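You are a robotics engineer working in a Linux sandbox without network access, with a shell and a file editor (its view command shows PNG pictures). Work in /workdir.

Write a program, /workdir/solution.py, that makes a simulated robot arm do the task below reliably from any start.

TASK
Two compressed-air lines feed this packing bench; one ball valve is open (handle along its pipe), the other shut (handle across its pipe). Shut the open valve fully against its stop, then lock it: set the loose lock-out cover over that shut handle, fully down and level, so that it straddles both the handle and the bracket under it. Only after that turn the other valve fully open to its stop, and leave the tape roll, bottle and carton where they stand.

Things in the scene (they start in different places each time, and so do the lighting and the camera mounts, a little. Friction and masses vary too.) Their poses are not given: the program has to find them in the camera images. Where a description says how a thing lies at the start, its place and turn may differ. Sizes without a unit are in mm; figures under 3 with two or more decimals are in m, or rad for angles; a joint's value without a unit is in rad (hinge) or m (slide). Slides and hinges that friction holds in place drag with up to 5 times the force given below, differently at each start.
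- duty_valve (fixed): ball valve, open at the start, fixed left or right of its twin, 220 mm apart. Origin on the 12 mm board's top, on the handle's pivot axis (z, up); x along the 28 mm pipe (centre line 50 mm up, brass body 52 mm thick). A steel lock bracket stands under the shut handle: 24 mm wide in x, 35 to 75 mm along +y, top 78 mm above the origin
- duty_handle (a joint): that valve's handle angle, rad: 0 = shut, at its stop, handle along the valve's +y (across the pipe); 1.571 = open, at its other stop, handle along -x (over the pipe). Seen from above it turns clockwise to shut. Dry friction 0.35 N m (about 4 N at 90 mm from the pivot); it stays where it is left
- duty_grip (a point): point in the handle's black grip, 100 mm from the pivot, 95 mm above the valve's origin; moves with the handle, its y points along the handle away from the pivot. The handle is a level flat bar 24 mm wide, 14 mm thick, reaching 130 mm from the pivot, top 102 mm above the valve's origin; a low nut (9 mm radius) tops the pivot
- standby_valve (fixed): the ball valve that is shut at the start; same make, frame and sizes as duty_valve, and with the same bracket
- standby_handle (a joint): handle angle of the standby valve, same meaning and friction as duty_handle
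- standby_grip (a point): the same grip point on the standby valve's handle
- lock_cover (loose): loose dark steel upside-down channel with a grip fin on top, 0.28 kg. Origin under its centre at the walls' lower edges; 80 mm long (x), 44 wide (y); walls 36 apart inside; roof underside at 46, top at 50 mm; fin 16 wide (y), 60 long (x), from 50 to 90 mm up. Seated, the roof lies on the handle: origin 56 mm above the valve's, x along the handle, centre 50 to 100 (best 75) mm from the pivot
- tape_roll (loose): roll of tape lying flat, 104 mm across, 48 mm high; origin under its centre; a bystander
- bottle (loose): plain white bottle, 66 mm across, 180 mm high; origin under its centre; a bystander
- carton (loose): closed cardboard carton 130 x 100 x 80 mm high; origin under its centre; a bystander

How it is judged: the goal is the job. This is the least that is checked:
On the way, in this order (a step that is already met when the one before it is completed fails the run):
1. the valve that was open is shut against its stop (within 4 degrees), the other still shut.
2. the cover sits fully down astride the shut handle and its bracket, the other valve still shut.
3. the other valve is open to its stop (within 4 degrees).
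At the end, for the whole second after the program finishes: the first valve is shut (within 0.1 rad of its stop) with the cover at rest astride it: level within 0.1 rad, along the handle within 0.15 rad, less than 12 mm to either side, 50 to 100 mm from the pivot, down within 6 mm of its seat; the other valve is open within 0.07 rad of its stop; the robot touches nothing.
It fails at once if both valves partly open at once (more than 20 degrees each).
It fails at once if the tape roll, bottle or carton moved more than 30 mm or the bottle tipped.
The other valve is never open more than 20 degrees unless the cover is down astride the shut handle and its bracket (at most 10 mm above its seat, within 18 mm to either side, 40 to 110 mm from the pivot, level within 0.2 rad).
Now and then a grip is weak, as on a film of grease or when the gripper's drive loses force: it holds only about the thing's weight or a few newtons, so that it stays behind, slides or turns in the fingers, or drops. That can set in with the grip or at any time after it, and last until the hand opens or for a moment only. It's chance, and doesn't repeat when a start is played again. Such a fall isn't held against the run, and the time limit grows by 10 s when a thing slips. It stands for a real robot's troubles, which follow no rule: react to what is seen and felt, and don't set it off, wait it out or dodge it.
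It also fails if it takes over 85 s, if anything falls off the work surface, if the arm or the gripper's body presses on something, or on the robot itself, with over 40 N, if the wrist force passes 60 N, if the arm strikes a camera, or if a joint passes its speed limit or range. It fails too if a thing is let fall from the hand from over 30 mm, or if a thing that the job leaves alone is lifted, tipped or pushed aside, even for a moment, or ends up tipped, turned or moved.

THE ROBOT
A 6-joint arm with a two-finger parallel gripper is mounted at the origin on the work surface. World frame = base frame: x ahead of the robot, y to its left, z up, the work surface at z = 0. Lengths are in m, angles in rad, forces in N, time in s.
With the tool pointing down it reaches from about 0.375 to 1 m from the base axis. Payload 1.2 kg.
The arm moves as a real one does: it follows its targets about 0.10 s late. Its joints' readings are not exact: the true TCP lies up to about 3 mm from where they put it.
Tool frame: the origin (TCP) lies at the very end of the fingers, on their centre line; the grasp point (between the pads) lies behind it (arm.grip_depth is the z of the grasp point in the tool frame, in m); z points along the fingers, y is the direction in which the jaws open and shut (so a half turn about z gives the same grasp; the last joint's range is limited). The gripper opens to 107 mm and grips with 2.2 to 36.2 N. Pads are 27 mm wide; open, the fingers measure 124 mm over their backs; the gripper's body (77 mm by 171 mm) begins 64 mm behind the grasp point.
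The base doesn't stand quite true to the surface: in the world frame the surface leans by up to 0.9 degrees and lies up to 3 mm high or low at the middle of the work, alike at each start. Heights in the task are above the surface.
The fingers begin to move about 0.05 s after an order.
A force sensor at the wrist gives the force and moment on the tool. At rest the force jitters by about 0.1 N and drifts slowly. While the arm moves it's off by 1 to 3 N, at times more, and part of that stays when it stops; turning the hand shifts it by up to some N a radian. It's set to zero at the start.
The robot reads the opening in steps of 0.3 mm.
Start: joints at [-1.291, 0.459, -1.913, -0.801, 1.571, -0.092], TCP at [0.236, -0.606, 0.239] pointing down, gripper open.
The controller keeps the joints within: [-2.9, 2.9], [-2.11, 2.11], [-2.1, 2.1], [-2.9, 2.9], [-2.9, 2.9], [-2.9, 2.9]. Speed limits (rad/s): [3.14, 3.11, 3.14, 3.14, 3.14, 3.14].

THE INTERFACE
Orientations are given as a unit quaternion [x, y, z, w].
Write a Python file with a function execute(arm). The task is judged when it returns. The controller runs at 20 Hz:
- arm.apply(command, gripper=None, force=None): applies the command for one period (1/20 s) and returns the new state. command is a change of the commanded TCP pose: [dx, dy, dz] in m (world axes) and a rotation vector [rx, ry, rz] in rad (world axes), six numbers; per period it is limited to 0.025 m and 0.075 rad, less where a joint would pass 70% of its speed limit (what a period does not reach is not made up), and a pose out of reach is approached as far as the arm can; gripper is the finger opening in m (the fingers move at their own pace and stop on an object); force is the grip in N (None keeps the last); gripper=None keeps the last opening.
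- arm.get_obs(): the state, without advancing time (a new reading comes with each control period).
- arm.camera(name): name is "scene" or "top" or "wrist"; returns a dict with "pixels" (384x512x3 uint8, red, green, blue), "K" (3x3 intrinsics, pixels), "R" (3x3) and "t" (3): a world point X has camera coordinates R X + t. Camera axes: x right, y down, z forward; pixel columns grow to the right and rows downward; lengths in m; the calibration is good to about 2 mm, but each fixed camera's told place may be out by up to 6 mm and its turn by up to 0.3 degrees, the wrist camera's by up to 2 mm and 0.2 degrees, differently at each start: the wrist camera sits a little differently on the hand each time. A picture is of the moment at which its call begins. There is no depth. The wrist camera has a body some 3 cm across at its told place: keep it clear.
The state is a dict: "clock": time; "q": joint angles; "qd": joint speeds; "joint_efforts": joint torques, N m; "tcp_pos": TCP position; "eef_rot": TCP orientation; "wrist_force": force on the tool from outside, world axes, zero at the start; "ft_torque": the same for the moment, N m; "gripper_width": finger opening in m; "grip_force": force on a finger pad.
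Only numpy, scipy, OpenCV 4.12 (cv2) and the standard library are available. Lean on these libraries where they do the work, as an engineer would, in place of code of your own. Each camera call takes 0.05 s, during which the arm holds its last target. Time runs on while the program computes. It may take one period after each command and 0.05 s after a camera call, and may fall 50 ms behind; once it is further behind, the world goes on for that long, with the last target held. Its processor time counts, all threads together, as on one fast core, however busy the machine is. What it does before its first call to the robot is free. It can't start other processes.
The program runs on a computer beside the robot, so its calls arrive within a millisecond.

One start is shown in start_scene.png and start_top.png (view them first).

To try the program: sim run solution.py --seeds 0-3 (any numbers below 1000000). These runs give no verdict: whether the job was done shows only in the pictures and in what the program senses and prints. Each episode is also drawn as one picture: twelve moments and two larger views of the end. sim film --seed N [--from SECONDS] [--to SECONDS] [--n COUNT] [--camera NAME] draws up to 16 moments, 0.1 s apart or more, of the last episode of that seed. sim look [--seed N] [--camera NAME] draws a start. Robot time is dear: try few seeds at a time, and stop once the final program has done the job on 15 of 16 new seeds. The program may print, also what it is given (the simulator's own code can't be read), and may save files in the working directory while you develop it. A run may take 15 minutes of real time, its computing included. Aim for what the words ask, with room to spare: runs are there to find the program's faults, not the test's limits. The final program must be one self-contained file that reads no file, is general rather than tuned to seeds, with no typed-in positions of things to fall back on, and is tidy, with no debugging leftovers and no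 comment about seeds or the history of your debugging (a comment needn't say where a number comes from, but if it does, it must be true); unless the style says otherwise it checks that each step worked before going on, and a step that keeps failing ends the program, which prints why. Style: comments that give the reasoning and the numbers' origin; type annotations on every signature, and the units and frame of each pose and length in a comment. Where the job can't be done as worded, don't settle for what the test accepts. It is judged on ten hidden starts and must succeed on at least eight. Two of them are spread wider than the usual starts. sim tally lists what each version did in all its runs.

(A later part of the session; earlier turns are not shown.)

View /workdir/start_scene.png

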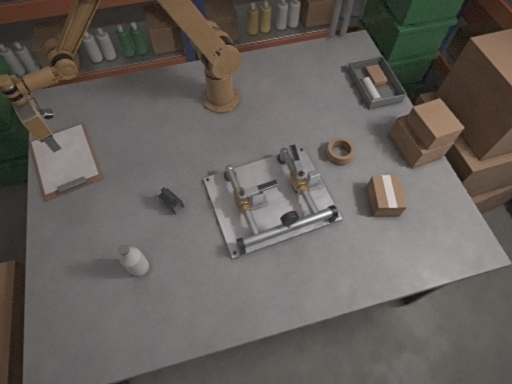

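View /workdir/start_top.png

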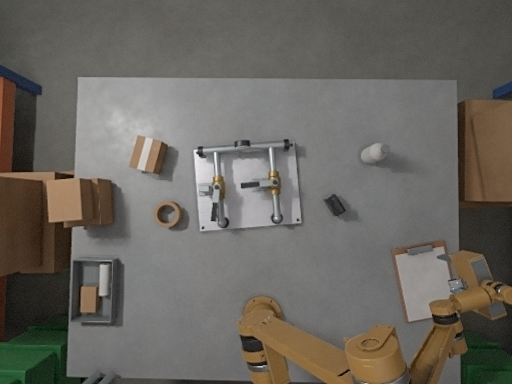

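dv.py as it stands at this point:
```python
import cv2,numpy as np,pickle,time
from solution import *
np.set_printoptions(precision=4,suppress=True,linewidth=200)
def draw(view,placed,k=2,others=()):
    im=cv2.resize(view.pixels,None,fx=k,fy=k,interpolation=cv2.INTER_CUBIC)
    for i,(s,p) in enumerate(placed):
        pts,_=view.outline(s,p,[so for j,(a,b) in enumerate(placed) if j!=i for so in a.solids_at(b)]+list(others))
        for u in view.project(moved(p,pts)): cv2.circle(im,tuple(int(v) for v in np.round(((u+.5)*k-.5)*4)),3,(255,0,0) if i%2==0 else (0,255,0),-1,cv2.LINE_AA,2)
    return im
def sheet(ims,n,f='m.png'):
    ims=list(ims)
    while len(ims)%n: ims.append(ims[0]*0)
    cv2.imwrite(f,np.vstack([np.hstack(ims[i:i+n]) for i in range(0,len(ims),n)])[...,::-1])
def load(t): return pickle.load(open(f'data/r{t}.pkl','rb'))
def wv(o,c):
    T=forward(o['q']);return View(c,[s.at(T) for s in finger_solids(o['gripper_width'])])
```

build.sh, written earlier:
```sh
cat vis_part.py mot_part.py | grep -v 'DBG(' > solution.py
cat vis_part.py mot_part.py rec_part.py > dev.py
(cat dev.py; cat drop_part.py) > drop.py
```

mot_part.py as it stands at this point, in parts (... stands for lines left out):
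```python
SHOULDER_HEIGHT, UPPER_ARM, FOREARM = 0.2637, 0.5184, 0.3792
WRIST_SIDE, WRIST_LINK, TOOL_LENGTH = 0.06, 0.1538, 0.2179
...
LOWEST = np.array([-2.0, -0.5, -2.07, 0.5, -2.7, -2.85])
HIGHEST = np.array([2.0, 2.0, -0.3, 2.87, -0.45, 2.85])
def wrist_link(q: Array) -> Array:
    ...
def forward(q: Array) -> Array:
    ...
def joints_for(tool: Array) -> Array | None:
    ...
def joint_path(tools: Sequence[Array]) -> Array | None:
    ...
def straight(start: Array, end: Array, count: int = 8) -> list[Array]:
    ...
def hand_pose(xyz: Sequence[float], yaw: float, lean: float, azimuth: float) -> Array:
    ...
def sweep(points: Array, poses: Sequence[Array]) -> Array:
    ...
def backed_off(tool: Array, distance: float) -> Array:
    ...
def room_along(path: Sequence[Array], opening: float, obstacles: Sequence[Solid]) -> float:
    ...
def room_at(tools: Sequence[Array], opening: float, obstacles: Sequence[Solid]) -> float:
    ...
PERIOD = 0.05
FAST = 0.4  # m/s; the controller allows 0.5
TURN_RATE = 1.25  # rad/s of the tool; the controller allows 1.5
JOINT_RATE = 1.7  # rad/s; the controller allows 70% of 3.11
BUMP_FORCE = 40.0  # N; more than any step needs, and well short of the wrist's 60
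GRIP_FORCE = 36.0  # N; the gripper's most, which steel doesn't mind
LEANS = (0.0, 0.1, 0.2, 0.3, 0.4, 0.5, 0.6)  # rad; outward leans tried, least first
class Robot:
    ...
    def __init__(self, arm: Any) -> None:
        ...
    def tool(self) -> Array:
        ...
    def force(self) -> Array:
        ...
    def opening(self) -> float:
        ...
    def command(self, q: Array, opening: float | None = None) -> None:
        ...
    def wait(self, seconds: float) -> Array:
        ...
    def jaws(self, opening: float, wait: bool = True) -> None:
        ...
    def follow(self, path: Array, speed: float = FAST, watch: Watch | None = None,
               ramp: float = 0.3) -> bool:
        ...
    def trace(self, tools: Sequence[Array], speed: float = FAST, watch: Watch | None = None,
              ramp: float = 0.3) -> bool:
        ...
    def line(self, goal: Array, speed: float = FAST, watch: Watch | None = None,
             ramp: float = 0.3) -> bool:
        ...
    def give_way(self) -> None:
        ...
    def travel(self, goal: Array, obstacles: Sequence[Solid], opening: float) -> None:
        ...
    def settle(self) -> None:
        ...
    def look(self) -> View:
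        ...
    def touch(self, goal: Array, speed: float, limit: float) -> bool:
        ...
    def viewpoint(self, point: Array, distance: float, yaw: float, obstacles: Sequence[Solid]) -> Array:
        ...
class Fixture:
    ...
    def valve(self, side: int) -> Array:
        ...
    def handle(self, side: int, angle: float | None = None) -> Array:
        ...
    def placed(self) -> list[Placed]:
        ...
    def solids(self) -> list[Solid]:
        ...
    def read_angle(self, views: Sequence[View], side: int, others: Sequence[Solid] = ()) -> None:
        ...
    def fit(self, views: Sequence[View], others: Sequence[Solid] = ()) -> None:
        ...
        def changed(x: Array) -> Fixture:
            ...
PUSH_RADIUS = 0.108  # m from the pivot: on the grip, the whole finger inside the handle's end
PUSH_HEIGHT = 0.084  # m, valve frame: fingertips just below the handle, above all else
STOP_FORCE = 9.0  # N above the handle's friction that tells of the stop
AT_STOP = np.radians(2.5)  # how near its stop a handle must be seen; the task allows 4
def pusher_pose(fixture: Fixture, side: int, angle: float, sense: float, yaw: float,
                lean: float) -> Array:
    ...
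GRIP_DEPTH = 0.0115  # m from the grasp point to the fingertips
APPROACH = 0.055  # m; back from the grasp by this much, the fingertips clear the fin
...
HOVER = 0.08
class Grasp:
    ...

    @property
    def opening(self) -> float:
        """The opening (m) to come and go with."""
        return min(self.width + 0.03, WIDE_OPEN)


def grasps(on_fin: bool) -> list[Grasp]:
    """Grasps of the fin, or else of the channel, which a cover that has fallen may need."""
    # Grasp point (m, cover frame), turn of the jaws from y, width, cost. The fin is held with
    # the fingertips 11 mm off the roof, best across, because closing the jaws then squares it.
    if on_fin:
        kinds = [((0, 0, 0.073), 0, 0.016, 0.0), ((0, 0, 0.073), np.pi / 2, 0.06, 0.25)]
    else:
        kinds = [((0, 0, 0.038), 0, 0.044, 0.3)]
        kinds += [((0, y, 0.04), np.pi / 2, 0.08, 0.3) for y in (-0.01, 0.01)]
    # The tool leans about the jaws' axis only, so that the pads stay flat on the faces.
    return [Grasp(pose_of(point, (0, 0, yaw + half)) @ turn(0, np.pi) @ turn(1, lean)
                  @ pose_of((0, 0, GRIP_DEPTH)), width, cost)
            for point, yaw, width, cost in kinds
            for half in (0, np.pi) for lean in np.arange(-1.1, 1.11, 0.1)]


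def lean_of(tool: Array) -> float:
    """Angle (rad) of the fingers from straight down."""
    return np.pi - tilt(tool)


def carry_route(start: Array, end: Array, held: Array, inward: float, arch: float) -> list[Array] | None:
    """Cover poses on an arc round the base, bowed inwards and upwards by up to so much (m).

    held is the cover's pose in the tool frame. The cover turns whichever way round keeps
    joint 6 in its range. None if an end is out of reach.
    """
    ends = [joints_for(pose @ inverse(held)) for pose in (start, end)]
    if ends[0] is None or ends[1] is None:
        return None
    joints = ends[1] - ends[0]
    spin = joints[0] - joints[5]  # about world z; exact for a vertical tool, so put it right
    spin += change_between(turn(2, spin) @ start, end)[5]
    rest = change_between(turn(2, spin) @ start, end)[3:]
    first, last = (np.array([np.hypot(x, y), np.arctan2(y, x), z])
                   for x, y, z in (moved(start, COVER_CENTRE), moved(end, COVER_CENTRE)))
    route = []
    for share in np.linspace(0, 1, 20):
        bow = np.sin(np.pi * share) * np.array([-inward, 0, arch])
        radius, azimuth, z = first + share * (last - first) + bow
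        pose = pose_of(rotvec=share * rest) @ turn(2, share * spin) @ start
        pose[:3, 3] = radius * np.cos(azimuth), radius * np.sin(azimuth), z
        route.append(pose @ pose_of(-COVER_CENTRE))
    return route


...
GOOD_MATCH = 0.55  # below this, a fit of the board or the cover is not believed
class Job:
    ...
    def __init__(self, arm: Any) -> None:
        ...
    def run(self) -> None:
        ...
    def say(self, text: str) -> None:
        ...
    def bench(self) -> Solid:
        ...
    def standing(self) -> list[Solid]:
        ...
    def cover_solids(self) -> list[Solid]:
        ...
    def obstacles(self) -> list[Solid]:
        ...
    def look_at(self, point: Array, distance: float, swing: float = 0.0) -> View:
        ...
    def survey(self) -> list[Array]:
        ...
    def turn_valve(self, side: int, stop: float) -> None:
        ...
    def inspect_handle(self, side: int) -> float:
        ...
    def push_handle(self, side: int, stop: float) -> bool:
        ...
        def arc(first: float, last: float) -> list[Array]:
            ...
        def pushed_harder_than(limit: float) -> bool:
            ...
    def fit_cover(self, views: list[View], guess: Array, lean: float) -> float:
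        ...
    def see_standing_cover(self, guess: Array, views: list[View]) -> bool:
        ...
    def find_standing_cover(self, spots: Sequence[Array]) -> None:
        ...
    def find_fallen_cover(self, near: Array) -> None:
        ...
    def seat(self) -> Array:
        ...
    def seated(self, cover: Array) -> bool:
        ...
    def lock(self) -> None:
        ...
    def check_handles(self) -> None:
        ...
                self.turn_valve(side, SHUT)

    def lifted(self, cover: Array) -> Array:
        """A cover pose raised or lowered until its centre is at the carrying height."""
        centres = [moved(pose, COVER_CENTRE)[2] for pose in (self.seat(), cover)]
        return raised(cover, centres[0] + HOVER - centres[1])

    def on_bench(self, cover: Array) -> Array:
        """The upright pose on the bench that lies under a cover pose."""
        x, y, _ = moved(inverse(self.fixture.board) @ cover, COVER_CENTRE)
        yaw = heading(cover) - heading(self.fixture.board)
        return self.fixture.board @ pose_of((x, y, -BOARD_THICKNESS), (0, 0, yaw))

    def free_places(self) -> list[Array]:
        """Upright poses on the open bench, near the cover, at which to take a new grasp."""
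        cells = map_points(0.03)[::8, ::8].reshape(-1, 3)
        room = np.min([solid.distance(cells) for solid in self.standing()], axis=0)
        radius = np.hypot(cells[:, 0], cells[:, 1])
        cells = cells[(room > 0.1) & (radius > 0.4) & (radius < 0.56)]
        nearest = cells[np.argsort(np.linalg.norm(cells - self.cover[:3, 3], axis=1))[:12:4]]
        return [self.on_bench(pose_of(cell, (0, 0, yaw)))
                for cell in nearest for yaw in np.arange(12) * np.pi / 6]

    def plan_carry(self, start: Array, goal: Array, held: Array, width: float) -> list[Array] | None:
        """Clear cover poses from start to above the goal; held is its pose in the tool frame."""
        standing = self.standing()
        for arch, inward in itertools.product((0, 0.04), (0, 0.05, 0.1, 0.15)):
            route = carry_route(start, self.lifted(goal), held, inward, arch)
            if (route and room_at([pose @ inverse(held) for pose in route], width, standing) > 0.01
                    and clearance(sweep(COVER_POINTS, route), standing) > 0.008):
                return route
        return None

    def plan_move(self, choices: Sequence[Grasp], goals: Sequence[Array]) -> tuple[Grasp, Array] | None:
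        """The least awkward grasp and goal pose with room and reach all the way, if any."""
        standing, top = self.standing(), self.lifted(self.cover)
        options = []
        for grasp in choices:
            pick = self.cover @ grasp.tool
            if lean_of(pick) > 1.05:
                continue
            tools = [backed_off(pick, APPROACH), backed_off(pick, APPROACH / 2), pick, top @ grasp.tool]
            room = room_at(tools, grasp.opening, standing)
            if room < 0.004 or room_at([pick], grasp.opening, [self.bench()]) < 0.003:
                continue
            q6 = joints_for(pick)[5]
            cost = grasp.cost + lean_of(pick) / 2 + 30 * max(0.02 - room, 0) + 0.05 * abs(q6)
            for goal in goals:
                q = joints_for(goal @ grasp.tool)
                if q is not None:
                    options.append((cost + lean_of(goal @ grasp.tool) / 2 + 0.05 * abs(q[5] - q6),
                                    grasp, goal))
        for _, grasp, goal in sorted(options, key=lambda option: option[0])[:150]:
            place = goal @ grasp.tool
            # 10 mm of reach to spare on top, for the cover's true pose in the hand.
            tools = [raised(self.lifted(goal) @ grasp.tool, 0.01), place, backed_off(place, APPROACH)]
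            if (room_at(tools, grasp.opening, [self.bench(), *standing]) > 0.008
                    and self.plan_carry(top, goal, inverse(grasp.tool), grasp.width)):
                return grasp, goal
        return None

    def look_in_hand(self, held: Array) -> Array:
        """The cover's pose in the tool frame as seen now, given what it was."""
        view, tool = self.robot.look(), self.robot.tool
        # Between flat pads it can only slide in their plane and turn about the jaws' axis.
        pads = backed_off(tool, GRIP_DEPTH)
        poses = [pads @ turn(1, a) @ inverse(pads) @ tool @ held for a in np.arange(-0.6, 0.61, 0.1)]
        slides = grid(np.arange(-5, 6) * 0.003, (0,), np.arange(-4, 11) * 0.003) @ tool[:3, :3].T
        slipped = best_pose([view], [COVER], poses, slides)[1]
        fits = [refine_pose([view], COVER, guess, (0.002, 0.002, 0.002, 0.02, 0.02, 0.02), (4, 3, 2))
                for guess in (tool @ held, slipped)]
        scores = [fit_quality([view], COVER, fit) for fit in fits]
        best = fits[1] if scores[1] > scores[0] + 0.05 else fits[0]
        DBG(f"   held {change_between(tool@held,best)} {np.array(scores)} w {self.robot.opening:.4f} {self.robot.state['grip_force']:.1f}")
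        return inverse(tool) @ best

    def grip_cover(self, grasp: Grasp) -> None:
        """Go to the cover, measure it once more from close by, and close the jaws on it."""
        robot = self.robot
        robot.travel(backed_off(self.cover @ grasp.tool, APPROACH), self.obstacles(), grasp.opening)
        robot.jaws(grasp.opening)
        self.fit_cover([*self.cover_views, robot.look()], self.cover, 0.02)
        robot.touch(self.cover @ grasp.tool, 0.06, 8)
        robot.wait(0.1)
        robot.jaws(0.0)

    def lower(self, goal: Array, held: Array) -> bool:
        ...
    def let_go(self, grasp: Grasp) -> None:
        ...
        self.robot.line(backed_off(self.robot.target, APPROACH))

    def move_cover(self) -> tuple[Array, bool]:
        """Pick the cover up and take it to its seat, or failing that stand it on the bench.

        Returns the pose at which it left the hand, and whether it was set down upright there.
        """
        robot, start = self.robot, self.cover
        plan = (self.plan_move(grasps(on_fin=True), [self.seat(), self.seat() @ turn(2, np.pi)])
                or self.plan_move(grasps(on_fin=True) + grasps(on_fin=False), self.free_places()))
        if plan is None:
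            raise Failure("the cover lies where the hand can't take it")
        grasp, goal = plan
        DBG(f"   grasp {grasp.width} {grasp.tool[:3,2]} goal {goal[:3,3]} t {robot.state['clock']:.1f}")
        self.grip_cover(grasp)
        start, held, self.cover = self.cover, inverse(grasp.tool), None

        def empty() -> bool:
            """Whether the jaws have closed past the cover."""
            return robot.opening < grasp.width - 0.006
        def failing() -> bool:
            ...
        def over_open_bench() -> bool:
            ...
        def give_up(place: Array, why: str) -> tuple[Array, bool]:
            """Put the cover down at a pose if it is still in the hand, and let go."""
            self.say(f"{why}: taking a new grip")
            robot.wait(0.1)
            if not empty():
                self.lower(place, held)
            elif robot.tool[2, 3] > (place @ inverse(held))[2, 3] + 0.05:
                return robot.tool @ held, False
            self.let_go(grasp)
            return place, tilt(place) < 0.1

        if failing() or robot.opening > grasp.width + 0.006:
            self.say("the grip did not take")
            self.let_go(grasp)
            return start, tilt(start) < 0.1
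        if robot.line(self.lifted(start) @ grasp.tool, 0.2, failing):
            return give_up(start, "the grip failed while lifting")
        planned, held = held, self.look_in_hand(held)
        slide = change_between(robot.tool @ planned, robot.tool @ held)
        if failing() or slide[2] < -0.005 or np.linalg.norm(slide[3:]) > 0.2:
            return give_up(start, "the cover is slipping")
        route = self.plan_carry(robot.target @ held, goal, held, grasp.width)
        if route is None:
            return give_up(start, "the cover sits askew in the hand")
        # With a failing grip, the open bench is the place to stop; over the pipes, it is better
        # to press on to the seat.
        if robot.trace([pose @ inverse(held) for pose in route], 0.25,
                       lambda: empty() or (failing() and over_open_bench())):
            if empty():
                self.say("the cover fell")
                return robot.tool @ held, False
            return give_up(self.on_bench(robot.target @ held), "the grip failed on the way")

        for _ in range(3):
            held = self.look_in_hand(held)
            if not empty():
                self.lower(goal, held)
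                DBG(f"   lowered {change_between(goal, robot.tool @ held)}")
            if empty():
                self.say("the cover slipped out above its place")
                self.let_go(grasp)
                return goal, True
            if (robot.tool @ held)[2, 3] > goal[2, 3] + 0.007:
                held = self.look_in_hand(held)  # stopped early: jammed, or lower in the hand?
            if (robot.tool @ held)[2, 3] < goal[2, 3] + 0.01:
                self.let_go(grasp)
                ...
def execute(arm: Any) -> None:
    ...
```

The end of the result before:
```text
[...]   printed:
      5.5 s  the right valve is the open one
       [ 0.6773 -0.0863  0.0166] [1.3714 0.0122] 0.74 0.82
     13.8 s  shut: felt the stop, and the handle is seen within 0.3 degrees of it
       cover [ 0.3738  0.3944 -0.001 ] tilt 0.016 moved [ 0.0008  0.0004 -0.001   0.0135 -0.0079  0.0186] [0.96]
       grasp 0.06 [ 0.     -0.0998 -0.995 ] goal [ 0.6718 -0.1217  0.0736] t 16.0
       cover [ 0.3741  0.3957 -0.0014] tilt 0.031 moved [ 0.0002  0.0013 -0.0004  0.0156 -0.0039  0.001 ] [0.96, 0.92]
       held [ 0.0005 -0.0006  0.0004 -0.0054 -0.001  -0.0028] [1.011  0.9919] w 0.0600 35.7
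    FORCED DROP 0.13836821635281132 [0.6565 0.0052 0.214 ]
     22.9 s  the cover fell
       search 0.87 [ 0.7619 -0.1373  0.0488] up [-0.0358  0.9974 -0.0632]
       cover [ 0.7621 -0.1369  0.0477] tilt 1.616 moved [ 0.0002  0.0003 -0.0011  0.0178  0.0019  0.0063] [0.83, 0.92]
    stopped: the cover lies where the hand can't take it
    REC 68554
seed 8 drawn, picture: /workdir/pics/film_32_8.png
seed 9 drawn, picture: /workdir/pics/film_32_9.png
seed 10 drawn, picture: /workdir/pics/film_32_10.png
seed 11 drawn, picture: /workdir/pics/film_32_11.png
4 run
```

```bash
cd /workdir; cat > t9.py <<'E'
from dv import *
import sys
r=load(81067)
for o in r['obs']:
    if 18.2<o['clock']<19.8: print('%.2f'%o['clock'],o['tcp_pos'],'%.4f %.1f'%(o['gripper_width'],o['grip_force']),o['wrist_force'])
ims=[]
for t,k in ((78223,(6,7)),(91640,(-2,-1)),(68554,(-2,-1))):
    W=[(o,c) for n,o,c in load(t)['cam'] if n=='wrist']
    ims+=[cv2.resize(W[i][1]['pixels'],None,fx=1.5,fy=1.5,interpolation=cv2.INTER_CUBIC) for i in k]
sheet(ims,2)
E
python3 t9.py
```

View /workdir/m.png

```text
18.23 [0.4207 0.3913 0.0652] 0.0459 0.0 [ 1.8928  4.4713 -0.2454]
18.28 [0.4206 0.3912 0.0633] 0.0459 0.0 [ 1.8201  4.8725 -0.4179]
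18.33 [0.4205 0.3911 0.0623] 0.0459 0.0 [ 1.6195  4.9932 -0.5247]
18.38 [0.4206 0.3911 0.0621] 0.0459 0.0 [ 1.7964  4.8743 -0.1531]
18.43 [0.4206 0.3912 0.0621] 0.0415 0.0 [ 1.8127  4.7607 -0.3585]
18.48 [0.4206 0.3912 0.0621] 0.0332 0.0 [ 1.7066  4.6758 -0.1378]
18.53 [0.4206 0.3912 0.0621] 0.0231 0.0 [ 1.6384  4.8868 -0.2803]
18.58 [0.4206 0.3912 0.0621] 0.0157 36.0 [1.6946 4.8964 0.1959]
18.63 [0.4206 0.3912 0.0621] 0.0157 36.0 [ 1.7263  4.878  -0.213 ]
18.68 [0.4206 0.3912 0.0621] 0.0157 36.0 [ 1.6527  4.8499 -0.5636]
18.73 [0.4206 0.3912 0.0621] 0.0157 36.0 [ 1.5809  4.5551 -1.6302]
18.78 [0.4207 0.3912 0.0624] 0.0161 19.7 [ 2.1277  4.6913 -2.4166]
18.83 [0.4206 0.3912 0.0639] 0.0161 14.9 [ 2.045   5.1546 -1.5617]
18.88 [0.4206 0.3911 0.0658] 0.0161 14.4 [ 1.7978  4.88   -1.2403]
18.93 [0.4207 0.3912 0.067 ] 0.0161 14.4 [ 1.2305  4.716  -1.1179]
18.98 [0.4207 0.3912 0.0674] 0.0161 14.3 [ 1.3098  4.7897 -1.0257]
19.03 [0.4207 0.3912 0.0675] 0.0161 14.3 [ 1.3459  4.7026 -1.2623]
19.08 [0.4208 0.3912 0.0675] 0.0161 14.3 [ 1.3989  4.8726 -1.3026]
19.13 [0.4208 0.3913 0.0675] 0.0161 14.3 [ 1.3388  4.6268 -1.2132]
19.18 [0.4208 0.3913 0.0675] 0.0161 14.3 [ 1.2376  4.6623 -1.1671]
19.23 [0.4208 0.3913 0.0674] 0.0161 14.3 [1.4304 5.2896 1.2116]
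19.28 [0.4208 0.3913 0.0672] 0.0161 14.3 [1.5119 5.143  1.3833]
19.33 [0.4209 0.3913 0.0666] 0.0161 14.3 [1.7549 4.6753 1.2001]
19.38 [0.4209 0.3913 0.0658] 0.0161 14.3 [1.8491 4.9128 1.6258]
19.43 [0.4209 0.3913 0.0649] 0.0161 14.3 [1.24   4.7197 1.7475]
19.48 [0.4209 0.3914 0.0641] 0.0161 14.3 [1.2874 4.9973 1.5729]
19.53 [0.4209 0.3914 0.0633] 0.0161 14.3 [1.6505 4.7584 1.2207]
19.58 [0.4209 0.3914 0.0626] 0.0161 14.3 [1.2555 4.8014 1.0676]
19.63 [0.4209 0.3914 0.062 ] 0.0161 14.3 [0.9554 4.8574 1.6137]
19.68 [0.4209 0.3914 0.0614] 0.0161 14.3 [1.0461 5.0387 1.6788]
19.73 [0.4209 0.3914 0.0607] 0.0161 14.3 [1.0227 4.9464 1.5093]
19.78 [0.4209 0.3914 0.0601] 0.0161 14.3 [1.0826 4.786  1.3832]
```

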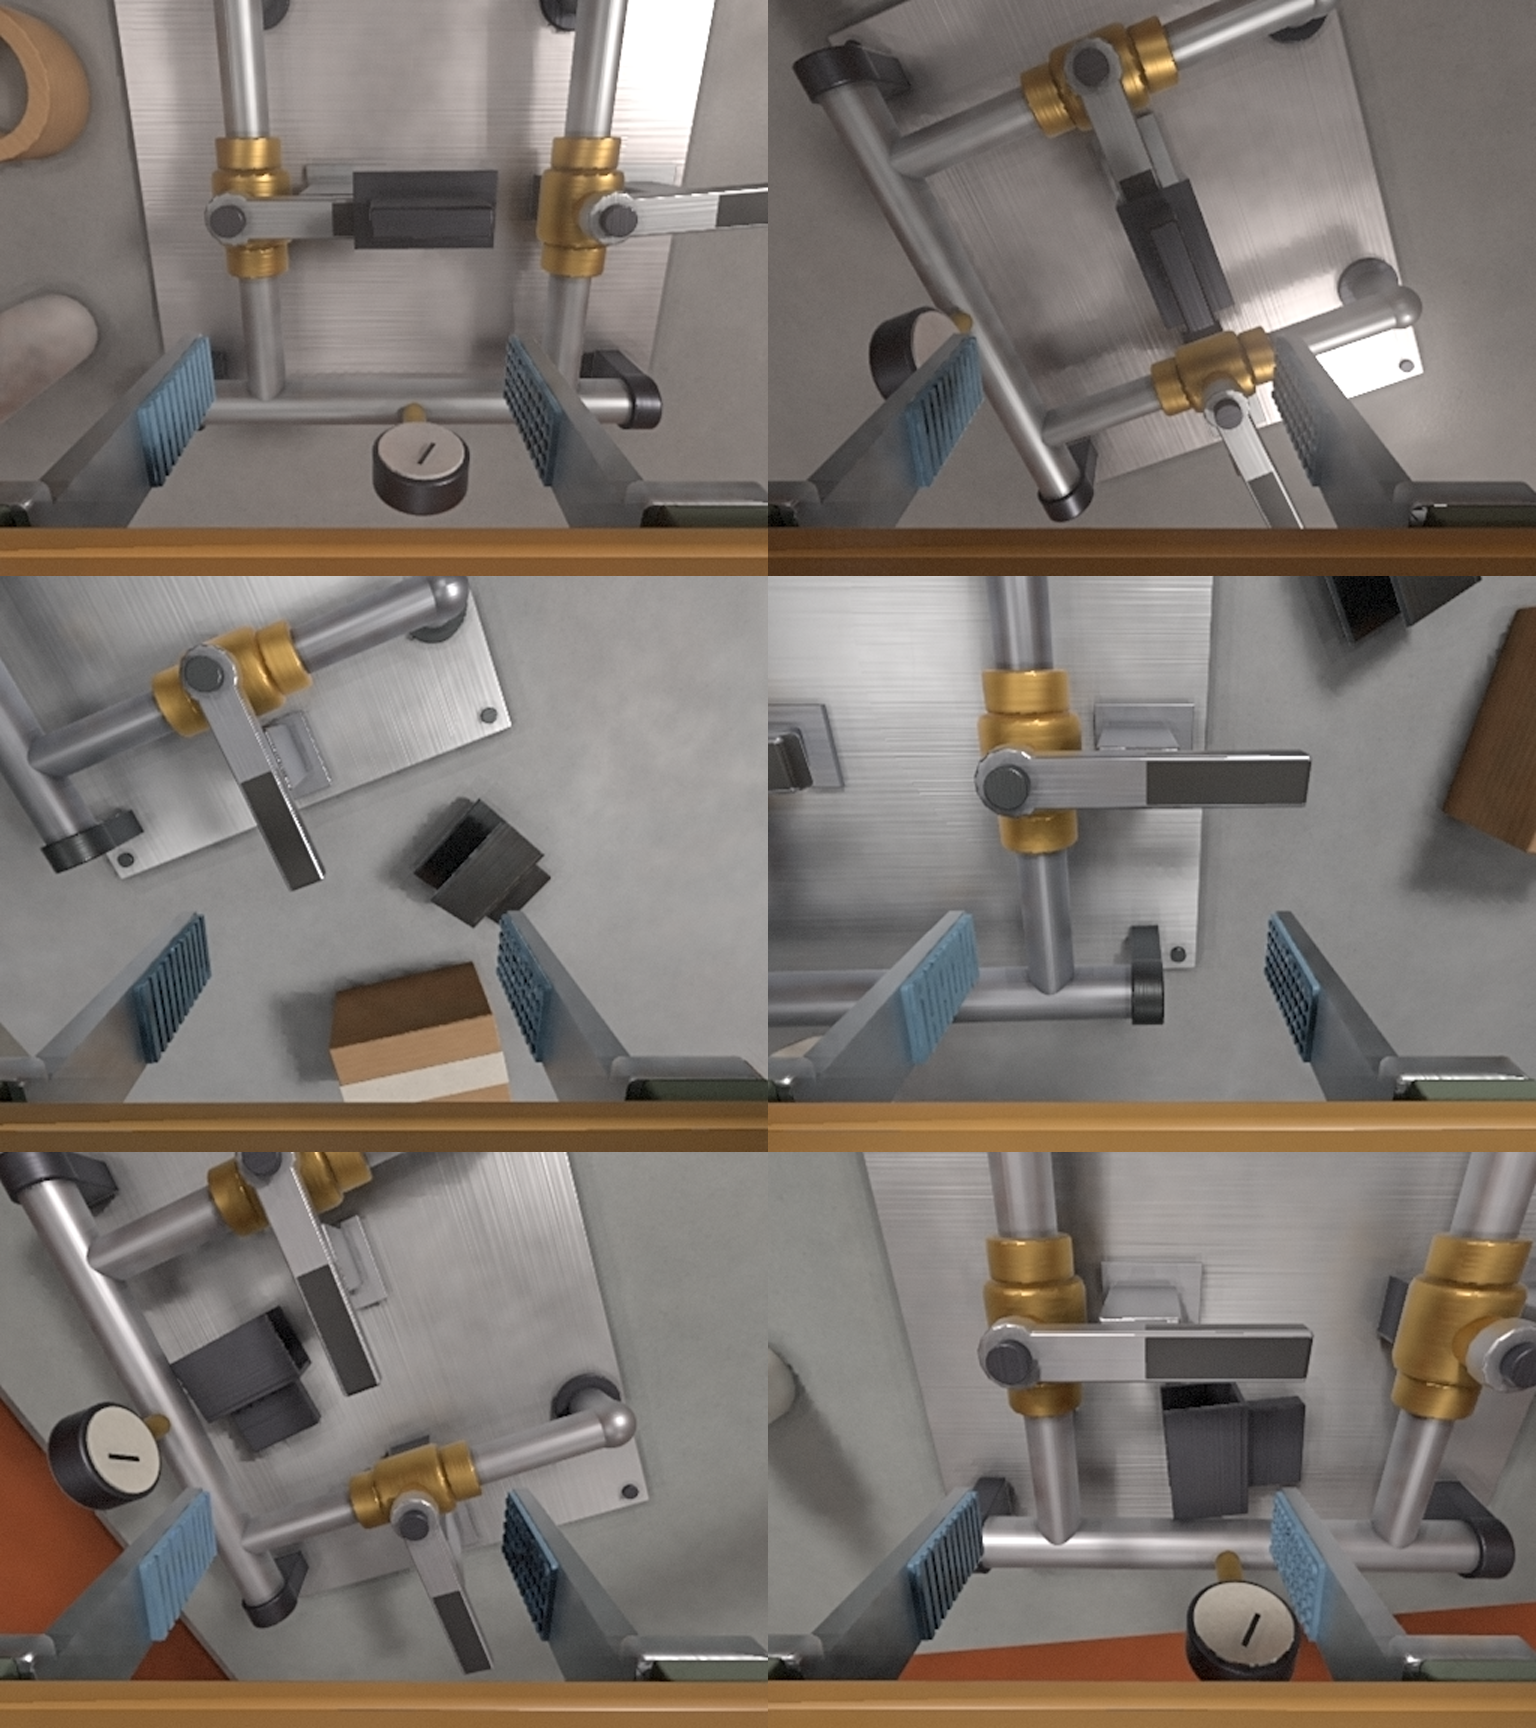

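```bash
cd /workdir; python3 - <<'E'
s=open('mot_part.py').read()
def rep(a,b):
    global s
    assert s.count(a)==1,(a,s.count(a))
    s=s.replace(a,b)
a=s.index("def grasps(");b=s.index("def lean_of")
s=s[:a]+'''def grasps(kinds: Sequence[tuple[Sequence[float], bool, float, float]], leans: Array) -> list[Grasp]:
    """Grasps from (grasp point in the cover frame, jaws lengthwise?, width, cost) and leans (rad).

    The tool leans about the jaws' axis only, so that the pads stay flat on the faces.
    """
    return [Grasp(pose_of(point, (0, 0, (lengthwise / 2 + half) * np.pi)) @ turn(0, np.pi)
                  @ turn(1, lean) @ pose_of((0, 0, GRIP_DEPTH)), width, cost)
            for point, lengthwise, width, cost in kinds for half in (0, 1) for lean in leans]


# The fin is held with the fingertips 11 mm off the roof; best across, because closing the
# jaws then squares it.
ON_FIN = [((0, 0, 0.073), False, 0.016, 0.0), ((0, 0, 0.073), True, 0.06, 0.25)]
USUAL_GRASPS = grasps(ON_FIN, np.arange(-8, 9) * 0.1)
# A fallen cover may only offer the upper side of its fin, or the channel.
RESCUE_GRASPS = grasps([*ON_FIN, ((0, 0, 0.038), False, 0.044, 0.3),
                        *(((0, y, 0.072), True, 0.06, 0.3) for y in (-0.006, 0.006)),
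                        *(((0, y, 0.043), True, 0.08, 0.4) for y in (-0.01, 0.01))],
                       np.arange(-14, 15) * 0.15)


'''+s[b:]
rep('''    joints = ends[1] - ends[0]
''','''    joints = ends[1] - ends[0]
    if abs(tilt(start) - tilt(end)) > 0.4:  # righting it: there is no attitude to keep
        return [raised(forward(ends[0] + share * joints) @ held, 2 * arch * np.sin(np.pi * share))
                for share in np.linspace(0, 1, 20)]
''')
a=s.index("    def on_bench(");b=s.index("    def plan_carry")
s=s[:a]+'''    def on_bench(self, cover: Array) -> Array:
        """A cover pose raised or lowered until the cover just touches the bench."""
        return raised(cover, -clearance(moved(cover, COVER_POINTS), [self.bench()]))

    def free_places(self, attitude: Array) -> list[Array]:
        """Poses in an attitude, turned every way, on the open bench near the cover."""
        cells = map_points(0.03)[::8, ::8].reshape(-1, 3)
        room = np.min([solid.distance(cells) for solid in self.standing()], axis=0)
        radius = np.hypot(cells[:, 0], cells[:, 1])
        cells = cells[(room > 0.1) & (radius > 0.4) & (radius < 0.6) & (np.abs(cells[:, 1]) < 0.45)]
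        places = []
        while len(cells) and len(places) < 3:  # the nearest three that lie well apart
            places.append(cells[np.argmin(np.linalg.norm(cells - self.cover[:3, 3], axis=1))])
            cells = cells[np.linalg.norm(cells - places[-1], axis=1) > 0.1]
        centred = pose_of(-moved(attitude, COVER_CENTRE)) @ attitude
        return [self.on_bench(pose_of(place, (0, 0, yaw)) @ centred)
                for place in places for yaw in np.arange(8) * np.pi / 4]

'''+s[b:]
rep('''            if lean_of(pick) > 1.05:
                continue
            tools = [backed_off(pick, APPROACH), backed_off(pick, APPROACH / 2), pick, top @ grasp.tool]
            room = room_at(tools, grasp.opening, standing)
            if room < 0.004 or room_at([pick], grasp.opening, [self.bench()]) < 0.003:
                continue
''','''            if lean_of(pick) > 1.2 or room_at([pick], grasp.opening, [self.bench()]) < 0.003:
                continue
            tools = [backed_off(pick, APPROACH), backed_off(pick, APPROACH / 2), pick, top @ grasp.tool]
            room = room_at(tools, grasp.opening, standing)
            if room < 0.003:
                continue
''')
rep('''                q = joints_for(goal @ grasp.tool)
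''','''                q = joints_for(goal @ grasp.tool) if lean_of(goal @ grasp.tool) < 1.55 else None
''')
rep('''            if (room_at(tools, grasp.opening, [self.bench(), *standing]) > 0.008
''','''            if (room_at(tools, grasp.opening, standing) > 0.008
                    and room_at([place], grasp.opening, [self.bench()]) > 0.003
''')
rep('''    def look_in_hand(''','''    def plan_next_move(self) -> tuple[Grasp, Array]:
        """A grasp and goal: the seat, or else upright on the bench, or else just out in the open."""
        plan = (self.plan_move(USUAL_GRASPS, [self.seat(), self.seat() @ turn(2, np.pi)])
                or self.plan_move(RESCUE_GRASPS, self.free_places(self.fixture.board)))
        if plan is None:
            # With its long axis pointing at the base, a sideways swing of the wrist rights it.
            places = self.free_places(self.cover)
            plan = self.plan_move(RESCUE_GRASPS, [
                p for p in places if abs(p[:2, 0] @ p[:2, 3]) >= 0.85 * np.hypot(*p[:2, 0]) * np.hypot(*p[:2, 3])])
        if plan is None:
            raise Failure("the cover lies where the hand can't take it")
        return plan

    def look_in_hand(''')
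a=s.index("        robot, start = self.robot, self.cover\n");b=s.index('''        DBG(f"   grasp {''')
s=s[:a]+'''        robot = self.robot
        grasp, goal = self.plan_next_move()
'''+s[b:]
s=s.replace("return goal, True","return goal, tilt(goal) < 0.1")
open('mot_part.py','w').write(s)
E
sh build.sh; cat > t10.py <<'E'
from dv import *
import sys
class R: q=np.zeros(6)
def job(t,b,yaw,ang,duty):
    r=load(t);j=Job.__new__(Job);j.robot=R();j.fixed=[View(r['cam'][k][2]) for k in(1,2)]
    j.fixture=Fixture(pose_of(b,(0,0.014,0))@turn(2,yaw),np.array(ang));j.duty=duty
    j.fixture.board=pose_of(b,(0,-0.014,0))@turn(2,yaw)
    j.bystanders=[*BOTTLE.solids_at(find_bottle(j.fixed,j.fixture.board)),*find_cardboard(j.fixed[0],j.fixture.board)]
    return j
J=[job(91640,(.602,-.0086,.0152),-.104,(.06,0),1),job(68554,(.6773,-.0863,.0166),-.14,(0,.01),0),job(78223,(.5365,-.1013,.0164),.08,(0,.08),0)]
rng=np.random.default_rng(int(sys.argv[1]))
for n in range(30):
    j=J[n%3];kind=rng.choice(4,p=[.15,.35,.35,.15]);att=[np.eye(4),turn(0,np.pi/2),turn(0,1.907),turn(1,np.pi/2)][kind]
    while 1:
        p=rng.uniform([-.25,-.1],[.1,.3]);c=j.fixture.board@pose_of((*p,0),(0,0,rng.uniform(0,6.3)))@att@pose_of(-COVER_CENTRE)
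        c=j.on_bench(c)
        if abs(p[0])<.17 and abs(p[1])<.21: c=raised(c,.0125)
        if clearance(moved(c,COVER_POINTS),j.standing())>0 and not any(s.distance(moved(c,grid(np.linspace(-.04,.04,9),np.linspace(-.02,.02,5),np.linspace(0,.05,6)))).min()<0 for s in j.standing()):break
    out=[]
    for k in range(4):
        j.cover=c;t0=time.process_time()
        try: g,goal=j.plan_next_move()
        except Failure: out.append('FAIL');break
        out.append('%s w%.0f %.1f>%.1f %.1fs'%('seat' if j.seated(goal) else 'up' if tilt(goal)<.1 else 'move',g.width*1000,lean_of(c@g.tool),lean_of(goal@g.tool),time.process_time()-t0));c=goal
        if j.seated(goal):break
    print(n%3,['up','side','rock','end'][kind],p,out)
E
OMP_NUM_THREADS=1 python3 t10.py 0
```

```bash
cd /workdir; python3 - <<'E'
from dv import *
r=load(81067)
for o in r['obs']:
    if 19.7<o['clock']<22: print('%.2f'%o['clock'],o['tcp_pos'],'%.4f %.1f'%(o['gripper_width'],o['grip_force']),o['wrist_force'])
E
sim film --seed 8 --from 18.6 --to 22 --n 12 --camera wrist
```

```text
0 rock [0.0346 0.2651] ['FAIL']
1 rock [-0.0597  0.274 ] ['up w80 1.0>0.9 0.1s', 'seat w60 0.1>0.1 0.2s']
2 up [-0.1885  0.2453] ['seat w16 0.0>0.0 0.2s']
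0 side [-0.1157  0.2989] ['seat w60 0.8>0.8 0.1s']
1 rock [-0.1129  0.2561] ['move w80 0.1>0.1 0.2s', 'move w60 0.1>0.1 0.4s', 'move w60 0.1>0.1 0.4s', 'move w60 0.1>0.1 0.4s']
2 rock [-0.2206  0.2331] ['move w60 0.2>0.2 0.1s', 'up w80 0.6>1.4 0.2s', 'seat w16 0.0>0.0 0.2s']
0 side [-0.1455  0.1688] ['FAIL']
1 end [0.0983 0.2796] ['up w44 0.7>0.9 0.2s', 'seat w60 0.1>0.1 0.2s']
2 rock [-0.1049  0.1938] ['move w60 0.0>0.0 0.2s', 'up w80 0.9>1.1 0.2s', 'seat w16 0.0>0.0 0.2s']
0 end [0.0934 0.2829] ['move w16 0.4>0.4 0.1s', 'move w16 0.1>0.1 0.3s', 'up w16 0.2>1.4 0.2s', 'seat w16 0.0>0.0 0.2s']
1 end [-0.2444  0.2032] ['up w16 0.5>1.1 0.1s', 'seat w60 0.1>0.1 0.3s']
2 end [-0.2269  0.2365] ['seat w16 0.8>0.8 0.1s']
0 side [-0.0994  0.2864] ['up w80 0.4>1.2 0.3s', 'seat w16 0.0>0.0 0.2s']
1 side [-0.1654  0.2552] ['up w80 0.2>1.3 0.2s', 'seat w60 0.1>0.1 0.2s']
2 up [-0.1077  0.264 ] ['seat w16 0.0>0.0 0.2s']
0 rock [-0.1542  0.1811] ['move w80 0.0>0.0 0.8s', 'move w60 0.0>0.0 0.4s', 'up w80 0.6>1.3 0.2s', 'seat w16 0.0>0.0 0.2s']
1 up [0.0215 0.0235] ['up w60 0.2>0.1 0.3s', 'seat w60 0.1>0.1 0.2s']
2 end [0.0982 0.0264] ['FAIL']
0 end [0.074  0.1993] ['FAIL']
1 side [0.0204 0.2913] ['FAIL']
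2 side [-0.2247  0.1   ] ['move w80 0.2>0.2 0.1s', 'move w60 0.1>0.1 0.7s', 'up w80 0.5>1.1 0.4s', 'seat w16 0.0>0.0 0.3s']
0 side [-0.0847  0.265 ] ['up w80 0.5>1.0 0.3s', 'seat w16 0.0>0.0 0.2s']
1 end [-0.2272  0.234 ] ['up w16 1.0>0.6 0.3s', 'seat w60 0.1>0.1 0.2s']
2 side [-0.1021  0.251 ] ['move w80 0.1>0.1 0.6s', 'up w80 0.5>1.1 0.4s', 'seat w16 0.0>0.0 0.2s']
0 rock [0.0374 0.2927] ['FAIL']
1 side [0.0929 0.2896] ['FAIL']
2 rock [-0.0045  0.0176] ['FAIL']
0 rock [-0.2172  0.0566] ['move w80 0.0>0.0 0.3s', 'move w60 0.0>0.0 0.4s', 'move w60 0.0>0.0 0.3s', 'move w60 0.0>0.0 0.3s']
1 side [-0.2071  0.2735] ['seat w60 0.8>0.8 0.1s']
2 rock [-0.1273 -0.0316] ['move w80 0.1>0.1 0.7s', 'move w60 0.1>0.1 0.4s', 'move w60 0.1>0.1 0.4s', 'move w60 0.1>0.1 0.3s']
```

```text
19.73 [0.4209 0.3914 0.0607] 0.0161 14.3 [1.0227 4.9464 1.5093]
19.78 [0.4209 0.3914 0.0601] 0.0161 14.3 [1.0826 4.786  1.3832]
19.83 [0.4209 0.3914 0.0595] 0.0161 14.3 [1.1466 4.9308 1.4356]
19.88 [0.4209 0.3914 0.0588] 0.0161 14.3 [1.2626 4.9647 1.4266]
19.93 [0.4209 0.3914 0.0582] 0.0161 14.3 [1.3427 5.1825 1.2054]
19.98 [0.4209 0.3914 0.0576] 0.0161 14.3 [1.4721 5.0475 1.1643]
20.03 [0.4209 0.3914 0.057 ] 0.0161 14.3 [1.2671 5.3496 1.4031]
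20.08 [0.4209 0.3914 0.0564] 0.0161 14.3 [1.393  5.4111 1.3425]
20.13 [0.4209 0.3914 0.0558] 0.0161 14.3 [1.4554 5.2807 1.2775]
20.18 [0.4209 0.3914 0.0552] 0.0161 14.3 [1.7408 5.0798 1.3488]
20.23 [0.4209 0.3914 0.0546] 0.0161 14.3 [1.7257 5.1796 1.2518]
20.28 [0.4209 0.3914 0.054 ] 0.0161 14.3 [1.6977 5.2338 1.5285]
20.33 [0.4209 0.3914 0.0534] 0.0161 14.3 [1.9358 4.8872 1.4794]
20.38 [0.4209 0.3914 0.0528] 0.0161 14.3 [1.6257 4.9294 1.5146]
20.43 [0.4208 0.3914 0.0522] 0.0161 14.3 [1.4759 5.3555 1.3302]
20.48 [0.4208 0.3913 0.0516] 0.0161 14.3 [1.4171 5.2997 1.2269]
20.53 [0.4208 0.3913 0.0511] 0.0161 14.3 [1.596  5.1583 0.9868]
20.58 [0.4208 0.3913 0.0507] 0.0161 14.3 [1.8474 5.1448 1.2326]
20.63 [0.4207 0.3912 0.0504] 0.0204 0.4 [1.8019 5.0494 0.6413]
20.68 [0.4207 0.3913 0.0504] 0.0288 1.3 [1.5398 5.7246 2.3573]
20.73 [0.4207 0.3913 0.0504] 0.0385 1.5 [1.569  5.1073 2.9646]
20.78 [0.4207 0.3913 0.0504] 0.0432 1.7 [1.7473 5.4428 3.2623]
20.83 [0.4207 0.3913 0.0504] 0.0452 1.8 [1.852  5.5945 3.5174]
20.88 [0.4207 0.3913 0.0504] 0.0456 1.8 [1.8434 5.587  3.6544]
20.93 [0.4207 0.3913 0.0504] 0.0459 1.8 [1.8841 5.7167 3.551 ]
20.98 [0.4207 0.3913 0.0504] 0.0459 1.8 [1.8029 5.4539 3.3896]
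21.03 [0.4206 0.3913 0.0504] 0.0459 1.3 [1.6213 5.4083 2.249 ]
21.08 [0.4205 0.3912 0.0509] 0.0459 0.0 [ 1.1924  5.1523 -0.8588]
21.13 [0.4201 0.3909 0.0537] 0.0459 0.0 [ 1.3923  4.6647 -1.3461]
21.18 [0.4198 0.3906 0.0598] 0.0459 0.0 [ 1.2802  3.9173 -1.0086]
21.23 [0.4195 0.3904 0.0685] 0.0459 0.0 [ 1.898   4.4742 -0.1187]
21.28 [0.4197 0.3906 0.0786] 0.0459 0.0 [2.0687 4.3062 0.4732]
21.33 [0.42   0.3909 0.0888] 0.0459 0.0 [1.1988 5.7666 0.9755]
21.38 [0.4203 0.3913 0.0979] 0.0459 0.0 [1.1732 4.6795 0.4883]
21.43 [0.4206 0.3916 0.1042] 0.0459 0.0 [1.5418 5.2714 1.1485]
21.48 [0.4207 0.3917 0.1072] 0.0459 0.0 [1.3202 4.6364 0.7718]
21.53 [0.4205 0.3916 0.1075] 0.0459 0.0 [ 1.4061  4.7713 -0.1855]
21.58 [0.4204 0.3915 0.107 ] 0.0459 0.0 [ 1.1743  4.555  -0.1862]
21.63 [0.4202 0.3913 0.1063] 0.0459 0.0 [ 1.3285  4.7141 -0.3893]
21.73 [0.4199 0.3911 0.1054] 0.0459 0.0 [ 1.2559  4.7131 -0.1776]
21.78 [0.4199 0.3911 0.1052] 0.0506 0.0 [1.3907 4.691  0.058 ]
21.83 [0.4199 0.3911 0.1053] 0.0590 0.0 [ 1.0555  4.9684 -0.3346]
21.88 [0.4205 0.3912 0.1058] 0.0687 0.0 [0.7432 4.9243 0.3792]
21.93 [0.4219 0.3913 0.1066] 0.0791 0.0 [0.8096 4.6866 0.1579]
21.98 [0.424  0.3913 0.1075] 0.0894 0.0 [ 0.9551  4.465  -0.639 ]
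picture: /workdir/pics/part_0_8.png
```

View /workdir/pics/part_0_8.png

```bash
cd /workdir; sed '/^rng=/,$d' t10.py > jobs.py; cat > t11.py <<'E'
from jobs import *
j=J[1]
for kind,att in (('side',turn(0,np.pi/2)),('rock',turn(0,1.907)),('end',turn(1,np.pi/2))):
  for r in (.40,.46,.52,.58):
    az=.75;row=[]
    for yaw in np.arange(16)*np.pi/8:
        c=j.on_bench(pose_of((r*np.cos(az),r*np.sin(az),0),(0,0,az+yaw))@att@pose_of(-COVER_CENTRE));j.cover=c
        p=j.plan_move(RESCUE_GRASPS,j.free_places(j.fixture.board))
        row.append('  .   ' if p is None else '%d %.1f'%(p[0].width*1000,lean_of(c@p[0].tool)))
    print(kind,r,'|'.join(row))
E
OMP_NUM_THREADS=1 python3 t11.py
```

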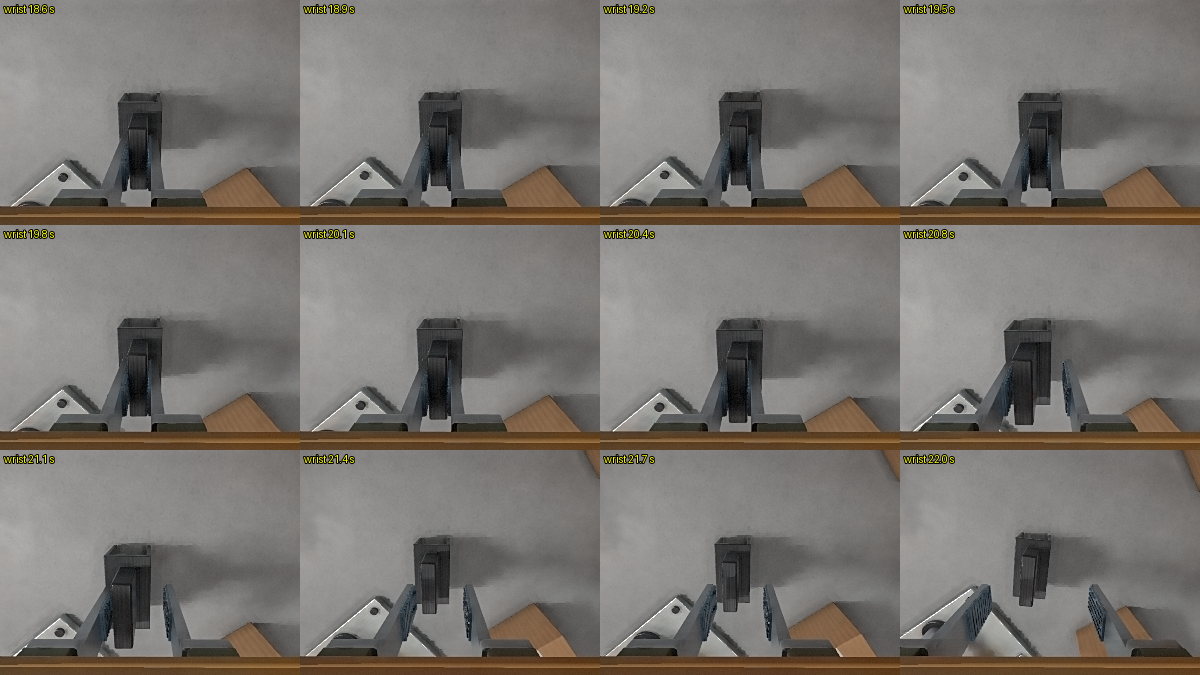

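```text
side 0.4 60 0.5|60 0.5|60 0.5|80 0.5|80 0.5|80 0.5|60 0.5|60 0.7|60 1.0|60 0.7|  .   |  .   |  .   |  .   |80 0.4|60 0.7
side 0.46 60 0.7|60 0.5|60 0.4|  .   |60 0.4|60 0.4|60 0.5|60 0.5|60 0.7|60 1.0|60 0.8|60 0.4|60 0.4|60 0.4|60 0.8|60 0.7
side 0.52 60 0.5|60 0.4|60 0.4|  .   |60 0.2|60 0.2|  .   |60 0.5|60 0.7|60 0.7|60 1.0|60 0.7|60 0.5|60 0.5|60 1.0|60 0.8
side 0.58 80 0.4|80 0.4|  .   |  .   |  .   |  .   |60 0.2|60 0.4|60 0.7|60 0.7|60 1.0|60 0.8|60 0.7|60 0.8|60 0.8|60 0.7
rock 0.4   .   |  .   |  .   |  .   |  .   |  .   |  .   |80 0.9|80 0.9|80 1.0|  .   |  .   |  .   |  .   |  .   |80 0.7
rock 0.46 80 0.9|  .   |  .   |  .   |  .   |  .   |  .   |80 0.7|80 0.9|80 1.0|80 0.9|  .   |  .   |  .   |80 1.0|80 0.9
rock 0.52 80 0.6|  .   |  .   |  .   |  .   |  .   |  .   |  .   |80 0.7|80 0.9|80 0.9|80 0.7|  .   |80 0.7|80 1.0|80 0.9
rock 0.58   .   |  .   |  .   |  .   |  .   |  .   |  .   |  .   |80 0.7|80 1.0|80 1.0|80 0.9|80 0.9|80 1.0|80 1.0|80 0.7
end 0.4 44 0.5|16 0.5|16 0.7|16 0.7|16 1.0|16 0.7|  .   |  .   |  .   |44 0.2|44 0.4|16 0.7|16 0.7|16 0.5|16 0.5|16 0.5
end 0.46 16 0.4|44 0.5|16 0.5|16 0.5|16 0.8|16 1.1|16 0.8|16 0.4|16 0.4|16 0.4|16 0.8|16 0.8|16 0.7|16 0.5|16 0.4|44 0.5
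end 0.52   .   |16 0.2|  .   |16 0.5|16 0.7|16 0.7|16 1.0|16 0.7|16 0.5|16 0.7|16 1.0|16 0.8|16 0.5|16 0.5|  .   |  .   
end 0.58   .   |44 0.2|16 0.2|16 0.4|16 0.7|16 0.7|16 1.0|16 0.8|16 0.7|16 0.8|16 0.8|16 0.7|16 0.2|44 0.4|  .   |  .
```

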